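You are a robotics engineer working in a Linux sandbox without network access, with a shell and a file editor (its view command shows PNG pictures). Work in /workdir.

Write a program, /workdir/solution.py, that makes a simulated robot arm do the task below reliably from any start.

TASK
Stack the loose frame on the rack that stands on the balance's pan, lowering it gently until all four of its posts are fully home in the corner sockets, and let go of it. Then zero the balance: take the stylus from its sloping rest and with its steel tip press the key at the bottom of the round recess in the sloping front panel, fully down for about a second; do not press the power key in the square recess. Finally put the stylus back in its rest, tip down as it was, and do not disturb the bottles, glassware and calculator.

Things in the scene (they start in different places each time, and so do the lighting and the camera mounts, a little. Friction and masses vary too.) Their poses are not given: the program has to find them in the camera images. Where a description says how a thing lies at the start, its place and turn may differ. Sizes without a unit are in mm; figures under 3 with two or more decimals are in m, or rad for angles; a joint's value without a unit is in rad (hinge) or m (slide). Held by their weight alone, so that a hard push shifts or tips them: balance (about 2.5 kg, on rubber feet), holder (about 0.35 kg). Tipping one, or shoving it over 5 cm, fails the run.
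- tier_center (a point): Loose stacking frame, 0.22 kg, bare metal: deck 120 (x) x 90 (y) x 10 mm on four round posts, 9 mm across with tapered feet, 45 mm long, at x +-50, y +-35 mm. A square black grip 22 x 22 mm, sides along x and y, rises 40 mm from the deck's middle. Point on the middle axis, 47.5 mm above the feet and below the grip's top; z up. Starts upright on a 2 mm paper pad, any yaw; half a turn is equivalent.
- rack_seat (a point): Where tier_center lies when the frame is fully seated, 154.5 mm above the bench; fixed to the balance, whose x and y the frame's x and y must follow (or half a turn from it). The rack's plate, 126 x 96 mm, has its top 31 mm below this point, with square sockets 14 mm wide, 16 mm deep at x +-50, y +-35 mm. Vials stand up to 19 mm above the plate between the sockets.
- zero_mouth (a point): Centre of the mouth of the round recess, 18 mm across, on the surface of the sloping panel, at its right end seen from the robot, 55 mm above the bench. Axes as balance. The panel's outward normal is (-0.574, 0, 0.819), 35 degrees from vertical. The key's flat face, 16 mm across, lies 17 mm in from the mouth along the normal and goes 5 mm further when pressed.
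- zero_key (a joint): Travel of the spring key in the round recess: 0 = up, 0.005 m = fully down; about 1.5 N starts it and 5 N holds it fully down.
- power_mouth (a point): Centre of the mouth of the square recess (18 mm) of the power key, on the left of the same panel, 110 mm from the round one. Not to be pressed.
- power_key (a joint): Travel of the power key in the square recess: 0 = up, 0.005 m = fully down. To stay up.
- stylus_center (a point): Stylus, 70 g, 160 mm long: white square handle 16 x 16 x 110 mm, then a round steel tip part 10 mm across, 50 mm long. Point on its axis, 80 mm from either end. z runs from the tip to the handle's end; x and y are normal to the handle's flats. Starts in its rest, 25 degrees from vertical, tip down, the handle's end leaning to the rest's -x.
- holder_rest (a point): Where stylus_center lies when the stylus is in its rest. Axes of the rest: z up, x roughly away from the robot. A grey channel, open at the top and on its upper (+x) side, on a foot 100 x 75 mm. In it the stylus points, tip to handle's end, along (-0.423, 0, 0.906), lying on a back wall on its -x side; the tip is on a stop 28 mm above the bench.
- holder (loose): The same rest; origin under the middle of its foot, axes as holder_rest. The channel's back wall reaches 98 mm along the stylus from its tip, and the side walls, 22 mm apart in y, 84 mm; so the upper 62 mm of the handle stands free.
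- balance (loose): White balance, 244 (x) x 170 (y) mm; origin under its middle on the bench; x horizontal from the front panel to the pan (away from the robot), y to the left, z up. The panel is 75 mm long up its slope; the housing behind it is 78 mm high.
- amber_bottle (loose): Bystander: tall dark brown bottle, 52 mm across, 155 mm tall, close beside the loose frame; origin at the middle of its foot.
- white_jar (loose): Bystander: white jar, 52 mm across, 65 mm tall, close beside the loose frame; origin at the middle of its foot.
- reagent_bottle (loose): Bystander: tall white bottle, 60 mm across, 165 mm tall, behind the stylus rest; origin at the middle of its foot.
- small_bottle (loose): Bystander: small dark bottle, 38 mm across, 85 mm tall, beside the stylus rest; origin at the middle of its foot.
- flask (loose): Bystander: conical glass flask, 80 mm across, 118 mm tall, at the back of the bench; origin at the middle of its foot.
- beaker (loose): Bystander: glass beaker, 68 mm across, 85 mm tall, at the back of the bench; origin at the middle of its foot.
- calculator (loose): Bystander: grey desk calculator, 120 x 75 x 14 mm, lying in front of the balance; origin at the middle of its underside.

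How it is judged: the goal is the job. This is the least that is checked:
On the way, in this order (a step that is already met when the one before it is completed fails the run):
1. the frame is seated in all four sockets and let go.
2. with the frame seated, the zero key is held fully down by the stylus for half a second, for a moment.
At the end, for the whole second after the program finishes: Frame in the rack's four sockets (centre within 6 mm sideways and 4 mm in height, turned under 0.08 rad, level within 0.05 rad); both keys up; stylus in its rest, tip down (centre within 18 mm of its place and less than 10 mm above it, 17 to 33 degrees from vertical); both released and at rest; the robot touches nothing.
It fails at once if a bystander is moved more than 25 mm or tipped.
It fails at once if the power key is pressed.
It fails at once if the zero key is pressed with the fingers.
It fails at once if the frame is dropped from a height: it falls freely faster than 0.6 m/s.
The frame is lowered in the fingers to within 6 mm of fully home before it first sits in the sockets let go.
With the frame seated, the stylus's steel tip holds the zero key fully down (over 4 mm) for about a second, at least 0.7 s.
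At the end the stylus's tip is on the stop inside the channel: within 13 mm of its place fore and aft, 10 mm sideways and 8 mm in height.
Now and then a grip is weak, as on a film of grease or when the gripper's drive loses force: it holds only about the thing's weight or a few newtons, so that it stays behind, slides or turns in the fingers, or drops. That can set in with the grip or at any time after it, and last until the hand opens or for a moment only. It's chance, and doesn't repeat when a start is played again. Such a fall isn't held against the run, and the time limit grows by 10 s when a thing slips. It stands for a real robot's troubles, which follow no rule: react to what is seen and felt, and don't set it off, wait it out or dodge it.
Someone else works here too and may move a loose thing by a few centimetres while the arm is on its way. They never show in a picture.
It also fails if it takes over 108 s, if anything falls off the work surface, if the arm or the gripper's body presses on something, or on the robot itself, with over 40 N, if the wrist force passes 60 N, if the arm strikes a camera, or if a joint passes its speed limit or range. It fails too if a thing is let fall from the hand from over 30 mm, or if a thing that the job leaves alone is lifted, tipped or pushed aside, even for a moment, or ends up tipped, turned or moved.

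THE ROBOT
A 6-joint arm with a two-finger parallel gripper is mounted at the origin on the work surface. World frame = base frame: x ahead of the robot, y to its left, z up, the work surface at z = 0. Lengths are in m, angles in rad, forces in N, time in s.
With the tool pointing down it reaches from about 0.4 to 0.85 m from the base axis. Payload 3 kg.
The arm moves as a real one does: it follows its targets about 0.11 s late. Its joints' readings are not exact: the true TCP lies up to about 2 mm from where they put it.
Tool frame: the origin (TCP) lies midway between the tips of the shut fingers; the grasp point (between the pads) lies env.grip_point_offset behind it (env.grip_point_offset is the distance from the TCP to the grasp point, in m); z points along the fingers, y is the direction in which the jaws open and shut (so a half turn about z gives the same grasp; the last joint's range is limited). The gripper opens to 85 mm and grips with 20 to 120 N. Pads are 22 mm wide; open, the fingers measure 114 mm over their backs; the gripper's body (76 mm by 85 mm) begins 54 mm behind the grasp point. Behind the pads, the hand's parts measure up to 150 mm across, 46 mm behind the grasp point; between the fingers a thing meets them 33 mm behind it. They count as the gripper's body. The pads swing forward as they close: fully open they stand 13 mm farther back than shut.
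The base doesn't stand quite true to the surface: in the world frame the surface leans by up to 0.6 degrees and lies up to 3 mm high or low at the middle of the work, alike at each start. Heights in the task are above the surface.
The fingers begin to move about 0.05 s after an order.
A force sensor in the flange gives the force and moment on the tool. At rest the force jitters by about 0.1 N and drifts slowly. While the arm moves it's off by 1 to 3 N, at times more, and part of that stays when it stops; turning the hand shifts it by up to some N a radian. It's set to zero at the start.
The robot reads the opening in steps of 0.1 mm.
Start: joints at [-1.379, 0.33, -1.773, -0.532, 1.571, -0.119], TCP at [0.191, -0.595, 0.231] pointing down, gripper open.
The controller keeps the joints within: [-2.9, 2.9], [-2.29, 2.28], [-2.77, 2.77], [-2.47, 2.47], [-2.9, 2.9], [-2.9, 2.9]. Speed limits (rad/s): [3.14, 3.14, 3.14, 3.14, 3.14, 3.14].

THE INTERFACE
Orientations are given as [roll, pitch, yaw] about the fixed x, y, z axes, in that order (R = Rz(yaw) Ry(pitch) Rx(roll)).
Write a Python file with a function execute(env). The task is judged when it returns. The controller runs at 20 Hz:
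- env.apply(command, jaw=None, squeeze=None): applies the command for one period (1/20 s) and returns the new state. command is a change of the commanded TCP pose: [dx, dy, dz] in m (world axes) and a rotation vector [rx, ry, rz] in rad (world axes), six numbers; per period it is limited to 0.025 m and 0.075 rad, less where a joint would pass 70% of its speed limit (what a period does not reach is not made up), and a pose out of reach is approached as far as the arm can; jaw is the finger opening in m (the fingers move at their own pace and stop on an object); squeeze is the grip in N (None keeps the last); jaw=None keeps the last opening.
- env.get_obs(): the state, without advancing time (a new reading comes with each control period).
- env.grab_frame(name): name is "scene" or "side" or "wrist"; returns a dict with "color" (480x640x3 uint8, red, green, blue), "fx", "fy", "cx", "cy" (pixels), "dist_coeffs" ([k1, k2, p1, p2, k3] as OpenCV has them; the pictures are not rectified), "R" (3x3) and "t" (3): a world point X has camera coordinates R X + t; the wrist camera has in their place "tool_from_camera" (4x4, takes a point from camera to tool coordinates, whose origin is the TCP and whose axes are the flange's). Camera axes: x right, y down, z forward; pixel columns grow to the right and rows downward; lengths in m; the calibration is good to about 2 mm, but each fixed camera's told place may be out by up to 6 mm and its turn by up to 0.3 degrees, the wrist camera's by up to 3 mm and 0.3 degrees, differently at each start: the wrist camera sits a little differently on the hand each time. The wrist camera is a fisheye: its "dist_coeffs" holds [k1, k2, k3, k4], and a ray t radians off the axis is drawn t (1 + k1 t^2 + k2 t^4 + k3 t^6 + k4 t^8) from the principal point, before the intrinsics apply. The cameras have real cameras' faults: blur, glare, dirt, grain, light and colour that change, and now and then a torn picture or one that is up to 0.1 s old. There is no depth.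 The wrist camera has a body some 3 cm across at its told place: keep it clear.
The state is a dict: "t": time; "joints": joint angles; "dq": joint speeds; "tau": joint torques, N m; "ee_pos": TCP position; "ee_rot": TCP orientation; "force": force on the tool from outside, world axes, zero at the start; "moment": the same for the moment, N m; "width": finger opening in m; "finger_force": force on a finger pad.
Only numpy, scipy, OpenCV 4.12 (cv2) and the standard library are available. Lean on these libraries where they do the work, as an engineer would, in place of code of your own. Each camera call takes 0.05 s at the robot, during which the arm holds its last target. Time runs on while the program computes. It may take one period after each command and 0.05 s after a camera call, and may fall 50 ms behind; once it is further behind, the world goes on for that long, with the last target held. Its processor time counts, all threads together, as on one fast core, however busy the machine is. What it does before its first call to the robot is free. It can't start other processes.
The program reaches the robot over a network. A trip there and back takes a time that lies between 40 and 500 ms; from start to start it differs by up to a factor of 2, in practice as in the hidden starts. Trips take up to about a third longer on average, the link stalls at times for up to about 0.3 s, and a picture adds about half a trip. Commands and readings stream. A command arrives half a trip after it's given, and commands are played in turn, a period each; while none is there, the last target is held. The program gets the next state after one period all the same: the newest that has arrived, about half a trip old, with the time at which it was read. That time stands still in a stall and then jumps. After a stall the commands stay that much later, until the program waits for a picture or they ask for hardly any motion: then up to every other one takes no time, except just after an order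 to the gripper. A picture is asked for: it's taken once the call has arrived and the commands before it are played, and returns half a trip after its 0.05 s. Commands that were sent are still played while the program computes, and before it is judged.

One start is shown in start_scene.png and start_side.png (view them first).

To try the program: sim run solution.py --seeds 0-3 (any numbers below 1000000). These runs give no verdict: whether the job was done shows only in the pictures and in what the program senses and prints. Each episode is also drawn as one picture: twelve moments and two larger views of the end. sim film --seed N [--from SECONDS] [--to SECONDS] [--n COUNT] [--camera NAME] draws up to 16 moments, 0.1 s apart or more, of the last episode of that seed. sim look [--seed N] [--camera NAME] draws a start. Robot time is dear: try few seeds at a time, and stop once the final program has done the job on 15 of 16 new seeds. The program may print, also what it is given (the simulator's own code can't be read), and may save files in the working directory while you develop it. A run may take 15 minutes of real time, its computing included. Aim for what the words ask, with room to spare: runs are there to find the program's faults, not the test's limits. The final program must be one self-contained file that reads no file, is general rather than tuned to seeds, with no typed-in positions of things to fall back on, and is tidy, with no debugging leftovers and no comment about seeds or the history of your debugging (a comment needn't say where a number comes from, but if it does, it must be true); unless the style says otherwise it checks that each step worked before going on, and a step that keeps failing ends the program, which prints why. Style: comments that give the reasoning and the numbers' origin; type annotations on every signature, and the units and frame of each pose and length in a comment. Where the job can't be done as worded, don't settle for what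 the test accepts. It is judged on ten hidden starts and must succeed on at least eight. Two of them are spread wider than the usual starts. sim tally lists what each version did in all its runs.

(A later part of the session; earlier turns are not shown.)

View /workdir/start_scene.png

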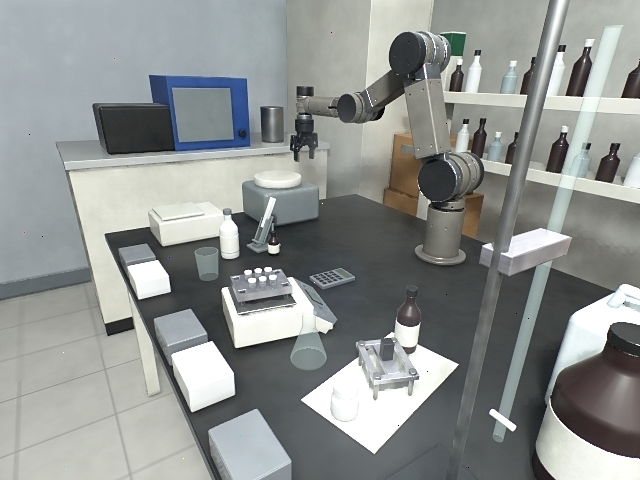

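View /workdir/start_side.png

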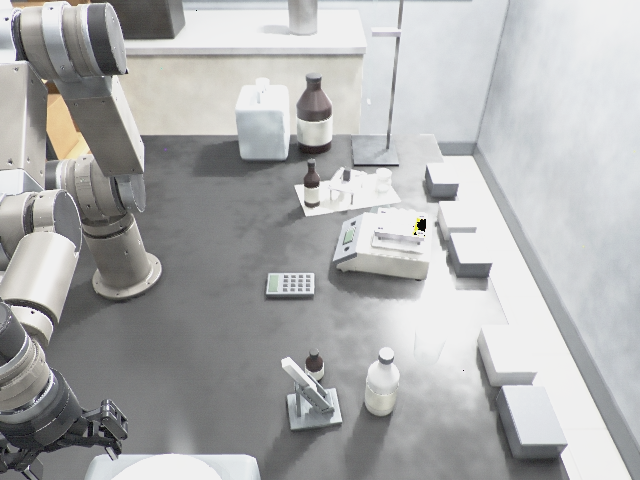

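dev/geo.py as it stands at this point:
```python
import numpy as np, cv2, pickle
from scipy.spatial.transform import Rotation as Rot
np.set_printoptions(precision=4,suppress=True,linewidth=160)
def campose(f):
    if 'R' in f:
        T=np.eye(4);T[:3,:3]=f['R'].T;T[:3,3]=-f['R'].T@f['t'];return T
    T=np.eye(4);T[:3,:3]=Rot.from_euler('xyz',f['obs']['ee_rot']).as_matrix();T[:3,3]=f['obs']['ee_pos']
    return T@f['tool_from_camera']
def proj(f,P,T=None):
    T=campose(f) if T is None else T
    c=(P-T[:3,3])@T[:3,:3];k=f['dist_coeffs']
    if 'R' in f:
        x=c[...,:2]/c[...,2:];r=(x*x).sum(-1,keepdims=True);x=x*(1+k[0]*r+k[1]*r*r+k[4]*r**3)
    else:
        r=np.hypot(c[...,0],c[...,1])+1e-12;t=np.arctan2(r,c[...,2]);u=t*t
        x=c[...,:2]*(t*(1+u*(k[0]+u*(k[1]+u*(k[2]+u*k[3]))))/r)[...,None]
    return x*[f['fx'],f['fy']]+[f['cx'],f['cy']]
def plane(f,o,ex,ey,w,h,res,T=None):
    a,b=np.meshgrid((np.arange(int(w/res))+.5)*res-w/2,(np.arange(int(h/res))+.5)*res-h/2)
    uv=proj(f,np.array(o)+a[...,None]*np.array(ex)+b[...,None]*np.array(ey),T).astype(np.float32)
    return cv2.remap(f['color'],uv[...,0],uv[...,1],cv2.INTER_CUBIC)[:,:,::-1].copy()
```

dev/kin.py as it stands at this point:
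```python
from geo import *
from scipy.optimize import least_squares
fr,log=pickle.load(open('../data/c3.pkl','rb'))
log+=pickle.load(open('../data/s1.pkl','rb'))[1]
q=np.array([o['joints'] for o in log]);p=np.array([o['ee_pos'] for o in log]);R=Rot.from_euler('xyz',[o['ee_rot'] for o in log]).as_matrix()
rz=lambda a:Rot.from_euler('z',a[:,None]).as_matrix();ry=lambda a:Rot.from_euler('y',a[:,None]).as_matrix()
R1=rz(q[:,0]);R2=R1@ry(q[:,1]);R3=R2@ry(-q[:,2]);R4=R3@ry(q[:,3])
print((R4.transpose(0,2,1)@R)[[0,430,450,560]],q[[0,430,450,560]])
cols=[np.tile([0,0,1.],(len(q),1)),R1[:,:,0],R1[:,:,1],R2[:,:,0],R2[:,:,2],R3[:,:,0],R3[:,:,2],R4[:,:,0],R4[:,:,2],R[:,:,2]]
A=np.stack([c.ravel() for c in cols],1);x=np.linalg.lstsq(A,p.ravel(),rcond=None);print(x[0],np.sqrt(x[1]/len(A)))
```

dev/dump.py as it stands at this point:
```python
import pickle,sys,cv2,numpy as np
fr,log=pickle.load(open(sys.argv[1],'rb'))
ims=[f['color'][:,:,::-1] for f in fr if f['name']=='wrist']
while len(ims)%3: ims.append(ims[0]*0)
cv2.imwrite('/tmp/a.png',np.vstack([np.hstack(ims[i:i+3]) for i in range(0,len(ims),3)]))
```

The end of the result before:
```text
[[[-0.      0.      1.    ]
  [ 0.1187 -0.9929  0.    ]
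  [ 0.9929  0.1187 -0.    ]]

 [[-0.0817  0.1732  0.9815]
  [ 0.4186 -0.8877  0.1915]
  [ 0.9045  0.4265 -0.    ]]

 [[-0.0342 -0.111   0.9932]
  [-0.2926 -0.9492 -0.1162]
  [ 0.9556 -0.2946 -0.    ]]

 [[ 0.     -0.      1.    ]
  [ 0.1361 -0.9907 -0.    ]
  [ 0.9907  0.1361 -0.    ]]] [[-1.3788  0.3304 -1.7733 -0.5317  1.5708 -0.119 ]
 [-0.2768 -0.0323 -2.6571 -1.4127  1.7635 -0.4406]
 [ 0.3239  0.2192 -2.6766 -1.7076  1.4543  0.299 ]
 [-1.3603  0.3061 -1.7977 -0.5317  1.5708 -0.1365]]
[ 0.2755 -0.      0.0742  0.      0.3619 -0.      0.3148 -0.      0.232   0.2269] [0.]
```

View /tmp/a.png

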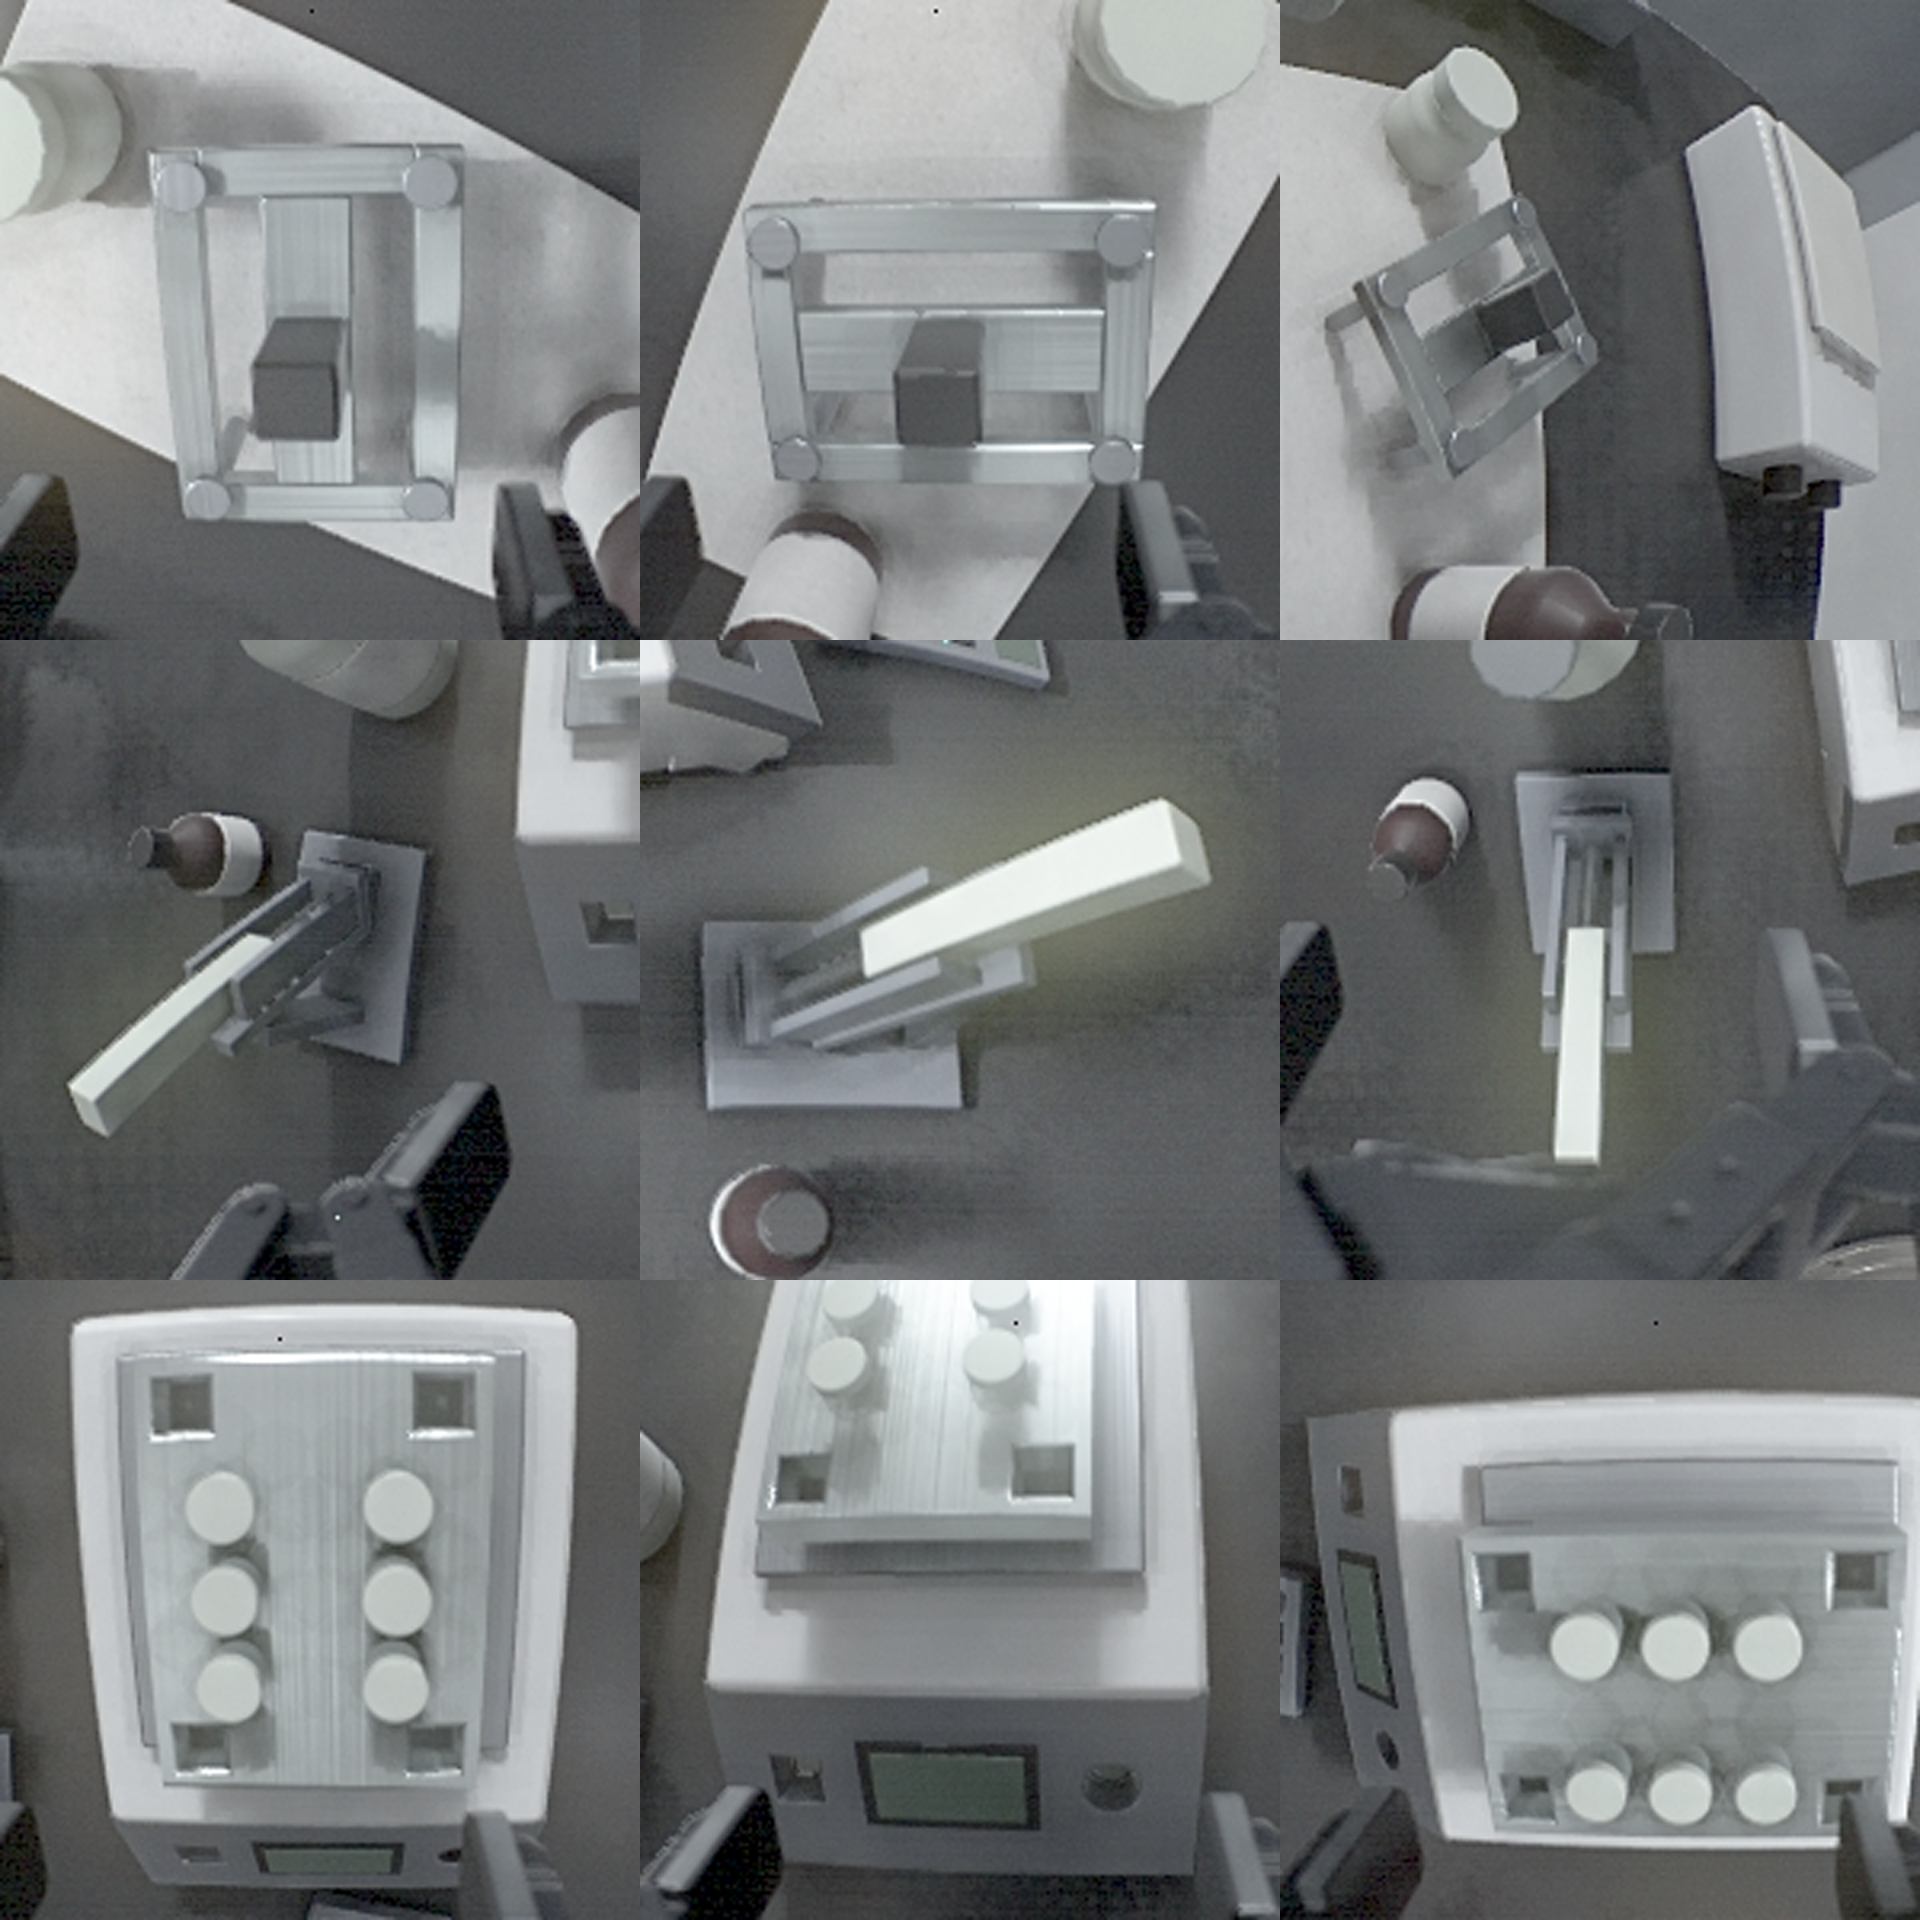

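```bash
cd /workdir/dev; cat > m.py <<'E'
from geo import *
from scipy.optimize import least_squares
fr,log=pickle.load(open('../data/c3.pkl','rb'))
crops={'a':(1,195,140,0,0),'b':(2,200,140,640,0),'c':(7,430,130,1280,0),'d':(6,60,150,0,640),'e':(11,310,50,640,640),'f':(9,200,200,1280,640),'g':(3,205,125,0,1280),'h':(7,175,130,640,1280),'i':(4,175,130,1280,1280)}
def px(c,u,v):
    i,x,y,a,b=crops[c];return i,np.array([x+(u-a+.5)/3.2-.5,y+(v-b+.5)/3.2-.5])
def tri(*obs):
    o=[px(*a) for a in obs]
    r=least_squares(lambda P:np.concatenate([proj(fr[i],P)-uv for i,uv in o]),[.5,0,.05]);return r.x,np.abs(r.fun).max()
for n,o in dict(sock_fl=[('g',182,1406),('h',881,1300)][:1]+[('i',1858,1580)],sock_nl=[('g',202,1748),('h',803,1479),('i',1503,1580)],sock_nr=[('g',438,1750),('h',1043,1471),('i',1528,1797)],
 vial_nl=[('g',228,1688),('h',835,1363),('i',1584,1646)],vial_nr=[('g',396,1690),('h',993,1356),('i',1597,1790)],vial_ml=[('g',224,1602),('i',1676,1645)],vial_fl=[('g',219,1507),('i',1768,1646)],
 rnd=[('h',1112,1787),('i',1387,1749)],sq=[('h',798,1778),('i',1351,1490),('g',198,1853)],panel_ll=[('i',1309,1416),('g',156,1884)],panel_ul=[('h',706,1684),('i',1391,1412),('g',110,1818)],
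 dispUL=[('h',855,1741),('i',1376,1552),('g',251,1842)],dispLL=[('h',870,1826),('i',1337,1550),('g',262,1875)],dispUR=[('h',1038,1744),('i',1397,1707),('g',404,1844)],
 panFL=[('g',118,1357),('i',1897,1462)],panNL=[('h',755,1574),('i',1480,1464)],
 footFL=[('d',305,830),('f',1516,772),('e',703,1107)],footFR=[('d',426,849),('f',1670,773),('e',702,922)],footNR=[('d',402,1062),('f',1675,951)],footNL=[('e',962,1106),('f',1530,952)],
 endL=[('d',68,1084),('f',1555,1159),('e',1178,851)],endR=[('d',98,1098),('f',1599,1159),('e',1164,799)],loL=[('d',249,934),('f',1568,928),('e',866,975)],
 wallR=[('d',232,981),('f',1622,993),('e',924,868)],wallL=[('d',185,962),('f',1544,993),('e',940,972)],back=[('d',217,1036),('f',1631,1045)]).items():
    print(n,*tri(*o))
E
python3 m.py
```

```text
sock_fl [0.6241 0.0753 0.1304] 0.9192569793319194
sock_nl [0.5268 0.0558 0.1241] 1.6769395414102348
sock_nr [ 0.5406 -0.012   0.1243] 1.8004837999537813
vial_nl [0.5552 0.0487 0.1433] 2.313170211151288
vial_nr [0.5635 0.0061 0.142 ] 1.7950817983070806
vial_ml [0.5796 0.0536 0.1478] 0.5201216264009929
vial_fl [0.6024 0.0583 0.1483] 1.0501545565256833
rnd [ 0.4644 -0.0468  0.0592] 0.9243112051682374
sq [0.4432 0.0598 0.0582] 1.4631401593677538
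panel_ll [0.4103 0.0818 0.0405] 0.4612189739278847
panel_ul [0.466  0.0934 0.0792] 1.617875608272243
dispUL [0.4603 0.0391 0.0669] 0.9044547588976286
dispLL [0.4332 0.0324 0.0498] 1.3752404527378417
dispUR [ 0.4727 -0.0207  0.0682] 1.3517472065233278
panFL [0.6347 0.1064 0.0945] 0.7031545355093272
panNL [0.5043 0.0806 0.0881] 0.6624387650352901
footFL [0.4562 0.2422 0.0099] 3.0443846851244984
footFR [0.4565 0.1681 0.0102] 2.627408364981079
footNR [0.355  0.1647 0.0089] 0.1562744305761612
footNL [0.3613 0.2403 0.0199] 0.749887745458409
endL [0.3662 0.2071 0.175 ] 3.4177962723074984
endR [0.365  0.1924 0.1726] 3.0236756717981734
loL [0.4109 0.2106 0.0777] 2.4753631811135506
wallR [0.4    0.1874 0.1095] 3.1713703225962036
wallL [0.3987 0.2181 0.1081] 2.0781696704343062
back [0.379  0.1842 0.1199] 0.8876523334796502
```

```bash
cd /workdir/dev; cat > p1_base.py <<'E'
from __future__ import annotations

from dataclasses import dataclass
from typing import Any, Callable, Sequence

import cv2
import numpy as np
from scipy.spatial.transform import Rotation

Array = np.ndarray
MM = 1e-3
DEG = np.pi / 180
EX, EY, EZ = np.eye(3)


class Failure(Exception):
    """A step that cannot be done; the message says why."""


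# ------------------------------------------------------------------ poses
# A pose is a 4x4 matrix (m) that takes points from its own frame to its parent's.
# A twist is a small change of a pose in its own frame: shift (m), rotation vector (rad).

def pose(shift: Sequence[float] = (0, 0, 0), turn: Sequence[float] = (0, 0, 0)) -> Array:
    """Pose from a shift (m) and a rotation vector (rad), both in the parent frame."""
    result = np.eye(4)
    result[:3, :3] = cv2.Rodrigues(np.asarray(turn, float))[0]
    result[:3, 3] = shift
    return result


def inverse(a: Array) -> Array:
    return np.linalg.inv(a)


def twist(a: Array, b: Array) -> Array:
    """The twist (m, rad, in a's frame) that takes pose a to pose b."""
    change = inverse(a) @ b
    return np.r_[change[:3, 3], Rotation.from_matrix(change[:3, :3]).as_rotvec()]


def nudged(a: Array, change: Array) -> Array:
    """Pose a after the twist `change`."""
    return a @ pose(change[:3], change[3:])


def adjoint(a: Array) -> Array:
    """6x6 matrix that rewrites a twist of a's frame as one of its parent's frame."""
    turn = a[:3, :3]
    return np.block([[turn, np.cross(a[:3, 3], turn.T).T], [np.zeros((3, 3)), turn]])


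def carry(a: Array, points: Array) -> Array:
    """Points (m) given in a's frame, in its parent's frame."""
    return points @ a[:3, :3].T + a[:3, 3]


def heading(a: Array) -> float:
    """Yaw (rad) of a pose whose y axis is about level."""
    return float(np.arctan2(-a[0, 1], a[1, 1]))


def spread(shift_mm: Sequence[float], turn_deg: Sequence[float]) -> Array:
    """Covariance of a twist from its standard deviations (mm, degrees)."""
    return np.diag(np.r_[np.multiply(shift_mm, MM), np.multiply(turn_deg, DEG)] ** 2)


E
cat > p2_model.py <<'E'
# ------------------------------------------------------------------ wire models

class Model:
    """A thing as points along its edges, plus boxes that hide what lies behind them.

    It is built in mm and kept in m, in the thing's own frame. `tone` says whether a
    part is lighter (+1) or darker (-1) than what surrounds it; 0 if it may be either,
    as bare metal is.
    """

    def __init__(self, spacing: float = 5.0) -> None:
        self.spacing = spacing
        self.point, self.tangent, self.inward, self.face_a, self.face_b = np.zeros((5, 0, 3))
        self.tone, self.radius = np.zeros((2, 0))
        self.box_pose, self.box_half = np.zeros((0, 4, 4)), np.zeros((0, 3))

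    def add(self, at: Array, points: Array, tangent: Array, inward: Array, tone: float,
            faces: tuple[Array, Array] = (EZ, -EZ), radius: float = 0.0) -> None:
        """Add edge points (mm, frame `at`). `inward` points to the part's side of the edge;
        where both `faces` (normals) are seen, the edge is a crease and has no tone.
        With `radius` (mm, signed) the points lie on the axis of a rod's outline."""
        count = len(points)
        self.point = np.r_[self.point, carry(at, points * MM)]
        for name, value in zip(("tangent", "inward", "face_a", "face_b"), (tangent, inward, *faces)):
            turned = np.broadcast_to(value, (count, 3)) @ at[:3, :3].T
            setattr(self, name, np.r_[getattr(self, name), turned])
        self.tone = np.r_[self.tone, np.full(count, tone)]
        self.radius = np.r_[self.radius, np.full(count, radius * MM)]

    def along(self, length: float) -> Array:
        """Column of sample places (mm) from the middle of an edge, clear of its corners."""
        count = max(2, round(length / self.spacing))
        return ((np.arange(count) + 0.5) / count - 0.5)[:, None] * (length - 2.0)

    def solid(self, centre: Sequence[float], size: Sequence[float], at: Array = np.eye(4)) -> None:
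        """A box (mm, frame `at`) that only hides."""
        self.box_pose = np.r_[self.box_pose, [at @ pose(np.multiply(centre, MM))]]
        self.box_half = np.r_[self.box_half, [np.multiply(size, MM / 2)]]

    def box(self, centre: Sequence[float], size: Sequence[float], tone: float = 0,
            at: Array = np.eye(4)) -> None:
        """A box (mm, frame `at`) with all its edges."""
        self.solid(centre, size, at)
        for i in range(3):
            axis, u, v = np.roll(np.eye(3), -i, axis=0)
            for a, b in ((u, v), (u, -v), (-u, v), (-u, -v)):
                middle = centre + (a + b) * size / 2
                self.add(at, middle + self.along(size[i]) * axis, axis, -a - b, tone, (a, b))

    def rectangle(self, centre: Sequence[float], size: Sequence[float], tone: float = 0,
                  at: Array = np.eye(4)) -> None:
        """An outline (mm) parallel to the xy plane of frame `at`."""
        for axis, out, length, width in ((EX, EY, *size), (EY, EX, *size[::-1])):
            for side in (out, -out):
                self.add(at, centre + side * width / 2 + self.along(length) * axis, axis, -side, tone)

    def circle(self, centre: Sequence[float], radius: float, tone: float = 0,
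               at: Array = np.eye(4)) -> None:
        """A circle (mm) parallel to the xy plane of frame `at`."""
        angle = np.linspace(0, 2 * np.pi, max(8, round(2 * np.pi * radius / self.spacing)), False)
        out = np.c_[np.cos(angle), np.sin(angle), 0 * angle]
        self.add(at, centre + radius * out, np.cross(EZ, out), -out, tone)

    def rod(self, centre: Sequence[float], length: float, radius: float) -> None:
        """The two outlines of a round rod along z (mm)."""
        for side in (radius, -radius):
            self.add(np.eye(4), centre + self.along(length) * EZ, EZ, EX, 0, radius=side)

    def hides(self, at: Array, eye: Array, points: Array) -> Array:
        """Which points the boxes hide from `eye` (m; all in the frame that pose `at` is in)."""
        to_box = inverse(at @ self.box_pose)
        start = (to_box[:, :3, :3] @ eye + to_box[:, :3, 3])[:, :, None]
        ray = to_box[:, :3, :3] @ (points - eye).T + 1e-12
        half = self.box_half[:, :, None] - 0.3 * MM  # so that no box hides its own outline
        near, far = (-half - start) / ray, (half - start) / ray
        enter, leave = np.minimum(near, far).max(1), np.maximum(near, far).min(1)
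        return ((enter < leave) & (enter < 1) & (leave > 0)).any(0)


E
cat > models0.py <<'E'
D=dict(win_x=92.,win_y0=13.,win_y1=31.,disc_r=7.,disc_z=57.,sock=17.,vial_x=24.,vial_y=22.,vial_r=8.5,vial_z=142.5,mouth_x=-131.,
 disp_u=0.,disp_w=62.,disp_h=32.,lcd_w=55.,lcd_h=25.,pan_x=134.,pan_y=124.,pan_z=90.,pan_c=0.,top_x0=-100.,top_x1=82.,top_y=170.,top_z=76.,pan_l=75.,pan_u=0.,
 foot_x=-25.,foot_h=10.,wall_t=4.,wall_x0=-8.,wall_x1=10.,back_t=5.,back_w=30.,plate_x=126.,plate_y=96.,deck_x=120.,deck_y=90.,handle=16.,mouth_y=55.,hl=110.,wall_in=11.,back_l=98.,wall_l=84.,back_x=-8.)
def frame_model(D=D):
    m=Model()
    m.box((0,0,75),(22,22,40),-1)
    m.rectangle((0,0,55),(D['deck_x'],D['deck_y']))
    m.solid((0,0,50),(120,2*D['win_y0'],10))
    for s in (1,-1):
        m.rectangle((0,s*(D['win_y0']+D['win_y1'])/2,55),(D['win_x'],D['win_y1']-D['win_y0']))
        m.solid((0,s*38,50),(120,14,10));m.solid((s*53,0,50),(14,90,10))
        for t in (1,-1):
            m.circle((50*s,35*t,D['disc_z']),D['disc_r'])
            m.rod((50*s,35*t,25),36,4.5)
    return m
def balance_model(D=D):
    m=Model()
    panel=pose((D['mouth_x']*MM,0,.055),(0,-35*DEG,0))
    m.rectangle((0,0,123.5),(D['plate_x'],D['plate_y']));m.solid((0,0,113.5),(126,96,20))
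    for s in (1,-1):
        for t in (1,-1): m.rectangle((50*s,35*t,123.5),(D['sock'],)*2,-1)
        for x in (-1,0,1):
            m.circle((x*D['vial_x'],s*D['vial_y'],D['vial_z']),D['vial_r'],1);m.solid((x*24,s*22,133),(15,15,19))
    m.circle((0,-D['mouth_y'],0),9,-1,panel);m.rectangle((0,D['mouth_y'],0),(18,18),-1,panel)
    m.rectangle((D['disp_u'],0,0.5),(D['disp_h'],D['disp_w']),-1,panel)
    m.rectangle((D['disp_u'],0,0.5),(D['lcd_h'],D['lcd_w']),1,panel)
    m.spacing=12
    m.rectangle((D['pan_u'],0,0),(D['pan_l'],170),0,panel)
    m.rectangle((D['pan_c'],0,D['pan_z']),(D['pan_x'],D['pan_y']),-1)
    m.rectangle(((D['top_x0']+D['top_x1'])/2,0,D['top_z']),(D['top_x1']-D['top_x0'],D['top_y']),1)
    m.solid((-9,0,37),(178,166,74))
    return m
LIE=pose((0,0,.028),(0,-25*DEG,0))
def rest_model(D=D,stylus=True):
    m=Model()
    m.rectangle((D['foot_x'],0,D['foot_h']),(100,75))
    for s in (1,-1):
        m.box(((D['wall_x0']+D['wall_x1'])/2,s*(D['wall_in']+D['wall_t']/2),D['wall_l']/2),(D['wall_x1']-D['wall_x0'],D['wall_t'],D['wall_l']),0,LIE)
    m.box((D['back_x']-D['back_t']/2,0,D['back_l']/2),(D['back_t'],D['back_w'],D['back_l']),0,LIE)
    m.box((0,0,105),(D['handle'],D['handle'],D['hl']),1,LIE)
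    return m
E
cat > cal.py <<'E'
exec(open('p1_base.py').read()+open('p2_model.py').read()+open('models0.py').read())
from geo import *
from scipy.optimize import least_squares
from scipy.ndimage import map_coordinates
import sys
fr,_=pickle.load(open('../data/c3.pkl','rb'))
fr+= pickle.load(open('../data/s1.pkl','rb'))[0][2:]
for f in fr:
    g=cv2.GaussianBlur(f['color'].astype(np.float32).mean(2),(0,0),.7);f['g']=g
P0={'f':pose((.575,-.27,.002),(0,0,-.95)),'b':pose((.5825,.032,0),(0,0,.2)),'r':pose((.428,.203,0),(0,0,0.03))}
mk={'f':frame_model,'b':balance_model,'r':rest_model}
views={'f':[0,1,2,3,6,7,12,13],'b':[3,4,5,6,7,8,9,13,15,16],'r':[4,6,7,8,9,10,11,14,16]}
fixed=['deck_x','deck_y','plate_x','plate_y','mouth_y','hl','wall_in','back_l','wall_l','wall_x0','back_x']
keys=[k for k in D if k not in fixed]
def unpack(x):
    d=dict(D);d.update({k:D[k]+v*1e3 for k,v in zip(keys,x[24:])})
    return x[:6],{n:nudged(P0[n],x[6+6*i:12+6*i]) for i,n in enumerate('fbr')},d
cnt={}
_al=Model.along;_ci=Model.circle
calls=[];rec=[True];ptr=[0]
def along(self,l):
    if rec[0]: calls.append(max(2,round(l/self.spacing)));c=calls[-1]
    else: c=calls[ptr[0]];ptr[0]+=1
    return ((np.arange(c)+.5)/c-.5)[:,None]*(l-2)
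def circle(self,centre,radius,tone=0,at=np.eye(4)):
    a=np.linspace(0,2*np.pi,12,False);out=np.c_[np.cos(a),np.sin(a),0*a];self.add(at,centre+radius*out,np.cross(EZ,out),-out,tone)
Model.along=along;Model.circle=circle
def build(d):
    ptr[0]=0;r={n:mk[n](d) for n in 'fbr'};rec[0]=False;return r
def pts(m,T,C):
    P=carry(T,m.point);t=m.tangent@T[:3,:3].T;s=np.cross(t,P-C[:3,3]);s/=np.linalg.norm(s,axis=1)[:,None]
    return P+s*m.radius[:,None],t
x=np.zeros(24+len(keys))
for it,rng in enumerate([5,4,3,2,2,1.5,1.5]):
    X,Ps,d=unpack(x);ms=build(d);cor=[]
    for n in 'fbr':
        m=ms[n];T=Ps[n]
        for i in views[n]:
            f=fr[i];C=nudged(campose(f),X);P,t=pts(m,T,C);uv=proj(f,P,C);e=proj(f,P+t*1e-4,C)-uv;e/=np.linalg.norm(e,axis=1)[:,None];nn=e[:,::-1]*[1,-1]
            v=(P-C[:3,3])@T[:3,:3];cre=((v*m.face_a).sum(1)<0)&((v*m.face_b).sum(1)<0)
            sg=np.sign(((proj(f,P+1e-4*m.inward@T[:3,:3].T,C)-uv)*nn).sum(1))*m.tone*~cre
            ok=~m.hides(T,C[:3,3],P)&(uv[:,1]<np.where((uv[:,0]>225)&(uv[:,0]<345),350,285))&(uv[:,1]>5)
            s=np.arange(-rng-1,rng+1.01,.25);q=uv[:,None]+s[None,:,None]*nn[:,None]
            pr=map_coordinates(f['g'],[q[...,1],q[...,0]],order=3 if it>4 else 1);gr=pr[:,4:]-pr[:,:-4];s=s[2:-2]
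            gr=np.where(sg[:,None]!=0,gr*sg[:,None],abs(gr));pk=(gr[:,1:-1]>=gr[:,2:])&(gr[:,1:-1]>gr[:,:-2])
            sc=pk*gr[:,1:-1]*np.exp(-.5*(s[1:-1]/rng*1.5)**2);k=sc.argmax(1);ok&=sc.max(1)>2
            cor.append((n,i,ok,uv+nn*s[1:-1][k][:,None],nn,uv))
    cache={}
    def res(x):
        X,Ps,d=unpack(x);key=x[24:].tobytes()
        if key not in cache: cache[key]=build(d)
        ms=cache[key];r=[]
        for n,i,ok,tg,nn,_ in cor:
            C=nudged(campose(fr[i]),X);r.append(((proj(fr[i],pts(ms[n],Ps[n],C)[0],C)-tg)*nn).sum(1)[ok])
        return np.concatenate(r+[x[24:]*(1000 if it<2 else 150),x[:3]*300,x[3:6]*200])
    r=least_squares(res,x,loss='soft_l1',f_scale=.4,x_scale=1e-3,max_nfev=6);x=r.x;print(it,len(r.fun),np.median(abs(r.fun)))
X,Ps,d=unpack(x);print(X*1e3,{k:round(float(d[k]),1) for k in keys})
for n in Ps: print(n,Ps[n][:3,3],Ps[n][:3,2],heading(Ps[n]))
pickle.dump((X,Ps,d),open('cal.pkl','wb'))
tiles=[]
for n,i,ok,tg,nn,uv in cor:
    if (n,i) not in [('f',1),('f',2),('f',7),('b',3),('b',7),('b',4),('r',6),('r',9),('r',11)]: continue
    c=np.clip((uv.min(0)+uv.max(0))/2-100,0,[440,280]).astype(int);im=fr[i]['color'][c[1]:c[1]+200,c[0]:c[0]+200,::-1];im=cv2.resize((255*(im/255)**.6).astype(np.uint8),None,fx=3.2,fy=3.2,interpolation=cv2.INTER_CUBIC)
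    for p in uv[ok]: cv2.circle(im,tuple(np.round((p-c+.5)*3.2-.5).astype(int)),1,(0,0,255),-1)
    tiles.append(im)
cv2.imwrite('/tmp/a.png',np.vstack([np.hstack(tiles[i:i+3]) for i in (0,3,6)]))
E
time python3 cal.py
```

View /tmp/a.png

```text
0 8807 0.5755100946946677
1 8813 0.45970083903842185
2 8648 0.42232350172586075
3 8426 0.3658218589808225
4 8484 0.31290332745443883
5 8392 0.2749904804904456
6 8382 0.2572357547400095
[ 2.5674 -1.4791  0.444   1.6215 -1.6616  1.8381] {'win_x': 93.2, 'win_y0': 12.4, 'win_y1': 30.9, 'disc_r': 7.9, 'disc_z': 59.4, 'sock': 16.0, 'vial_x': 23.9, 'vial_y': 21.9, 'vial_r': 8.7, 'vial_z': 142.3, 'mouth_x': -132.6, 'disp_u': -0.5, 'disp_w': 61.9, 'disp_h': 35.6, 'lcd_w': 52.4, 'lcd_h': 26.1, 'pan_x': 134.3, 'pan_y': 130.2, 'pan_z': 85.3, 'pan_c': -1.5, 'top_x0': -104.7, 'top_x1': 81.8, 'top_y': 168.5, 'top_z': 74.9, 'pan_l': 71.3, 'pan_u': -1.7, 'foot_x': -19.3, 'foot_h': 10.0, 'wall_t': 4.9, 'wall_x1': 9.9, 'back_t': 1.2, 'back_w': 30.5, 'handle': 15.4}
f [ 0.5791 -0.2708 -0.0016] [-0.0037 -0.0139  0.9999] -0.9462467817069994
b [ 0.5845  0.0322 -0.0008] [ 0.0045 -0.0066  1.    ] 0.19675757586672232
r [0.4261 0.2028 0.0003] [-0.003 -0.005  1.   ] 0.022530864965264852

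real	0m18.947s
user	0m37.851s
sys	0m0.157s
```

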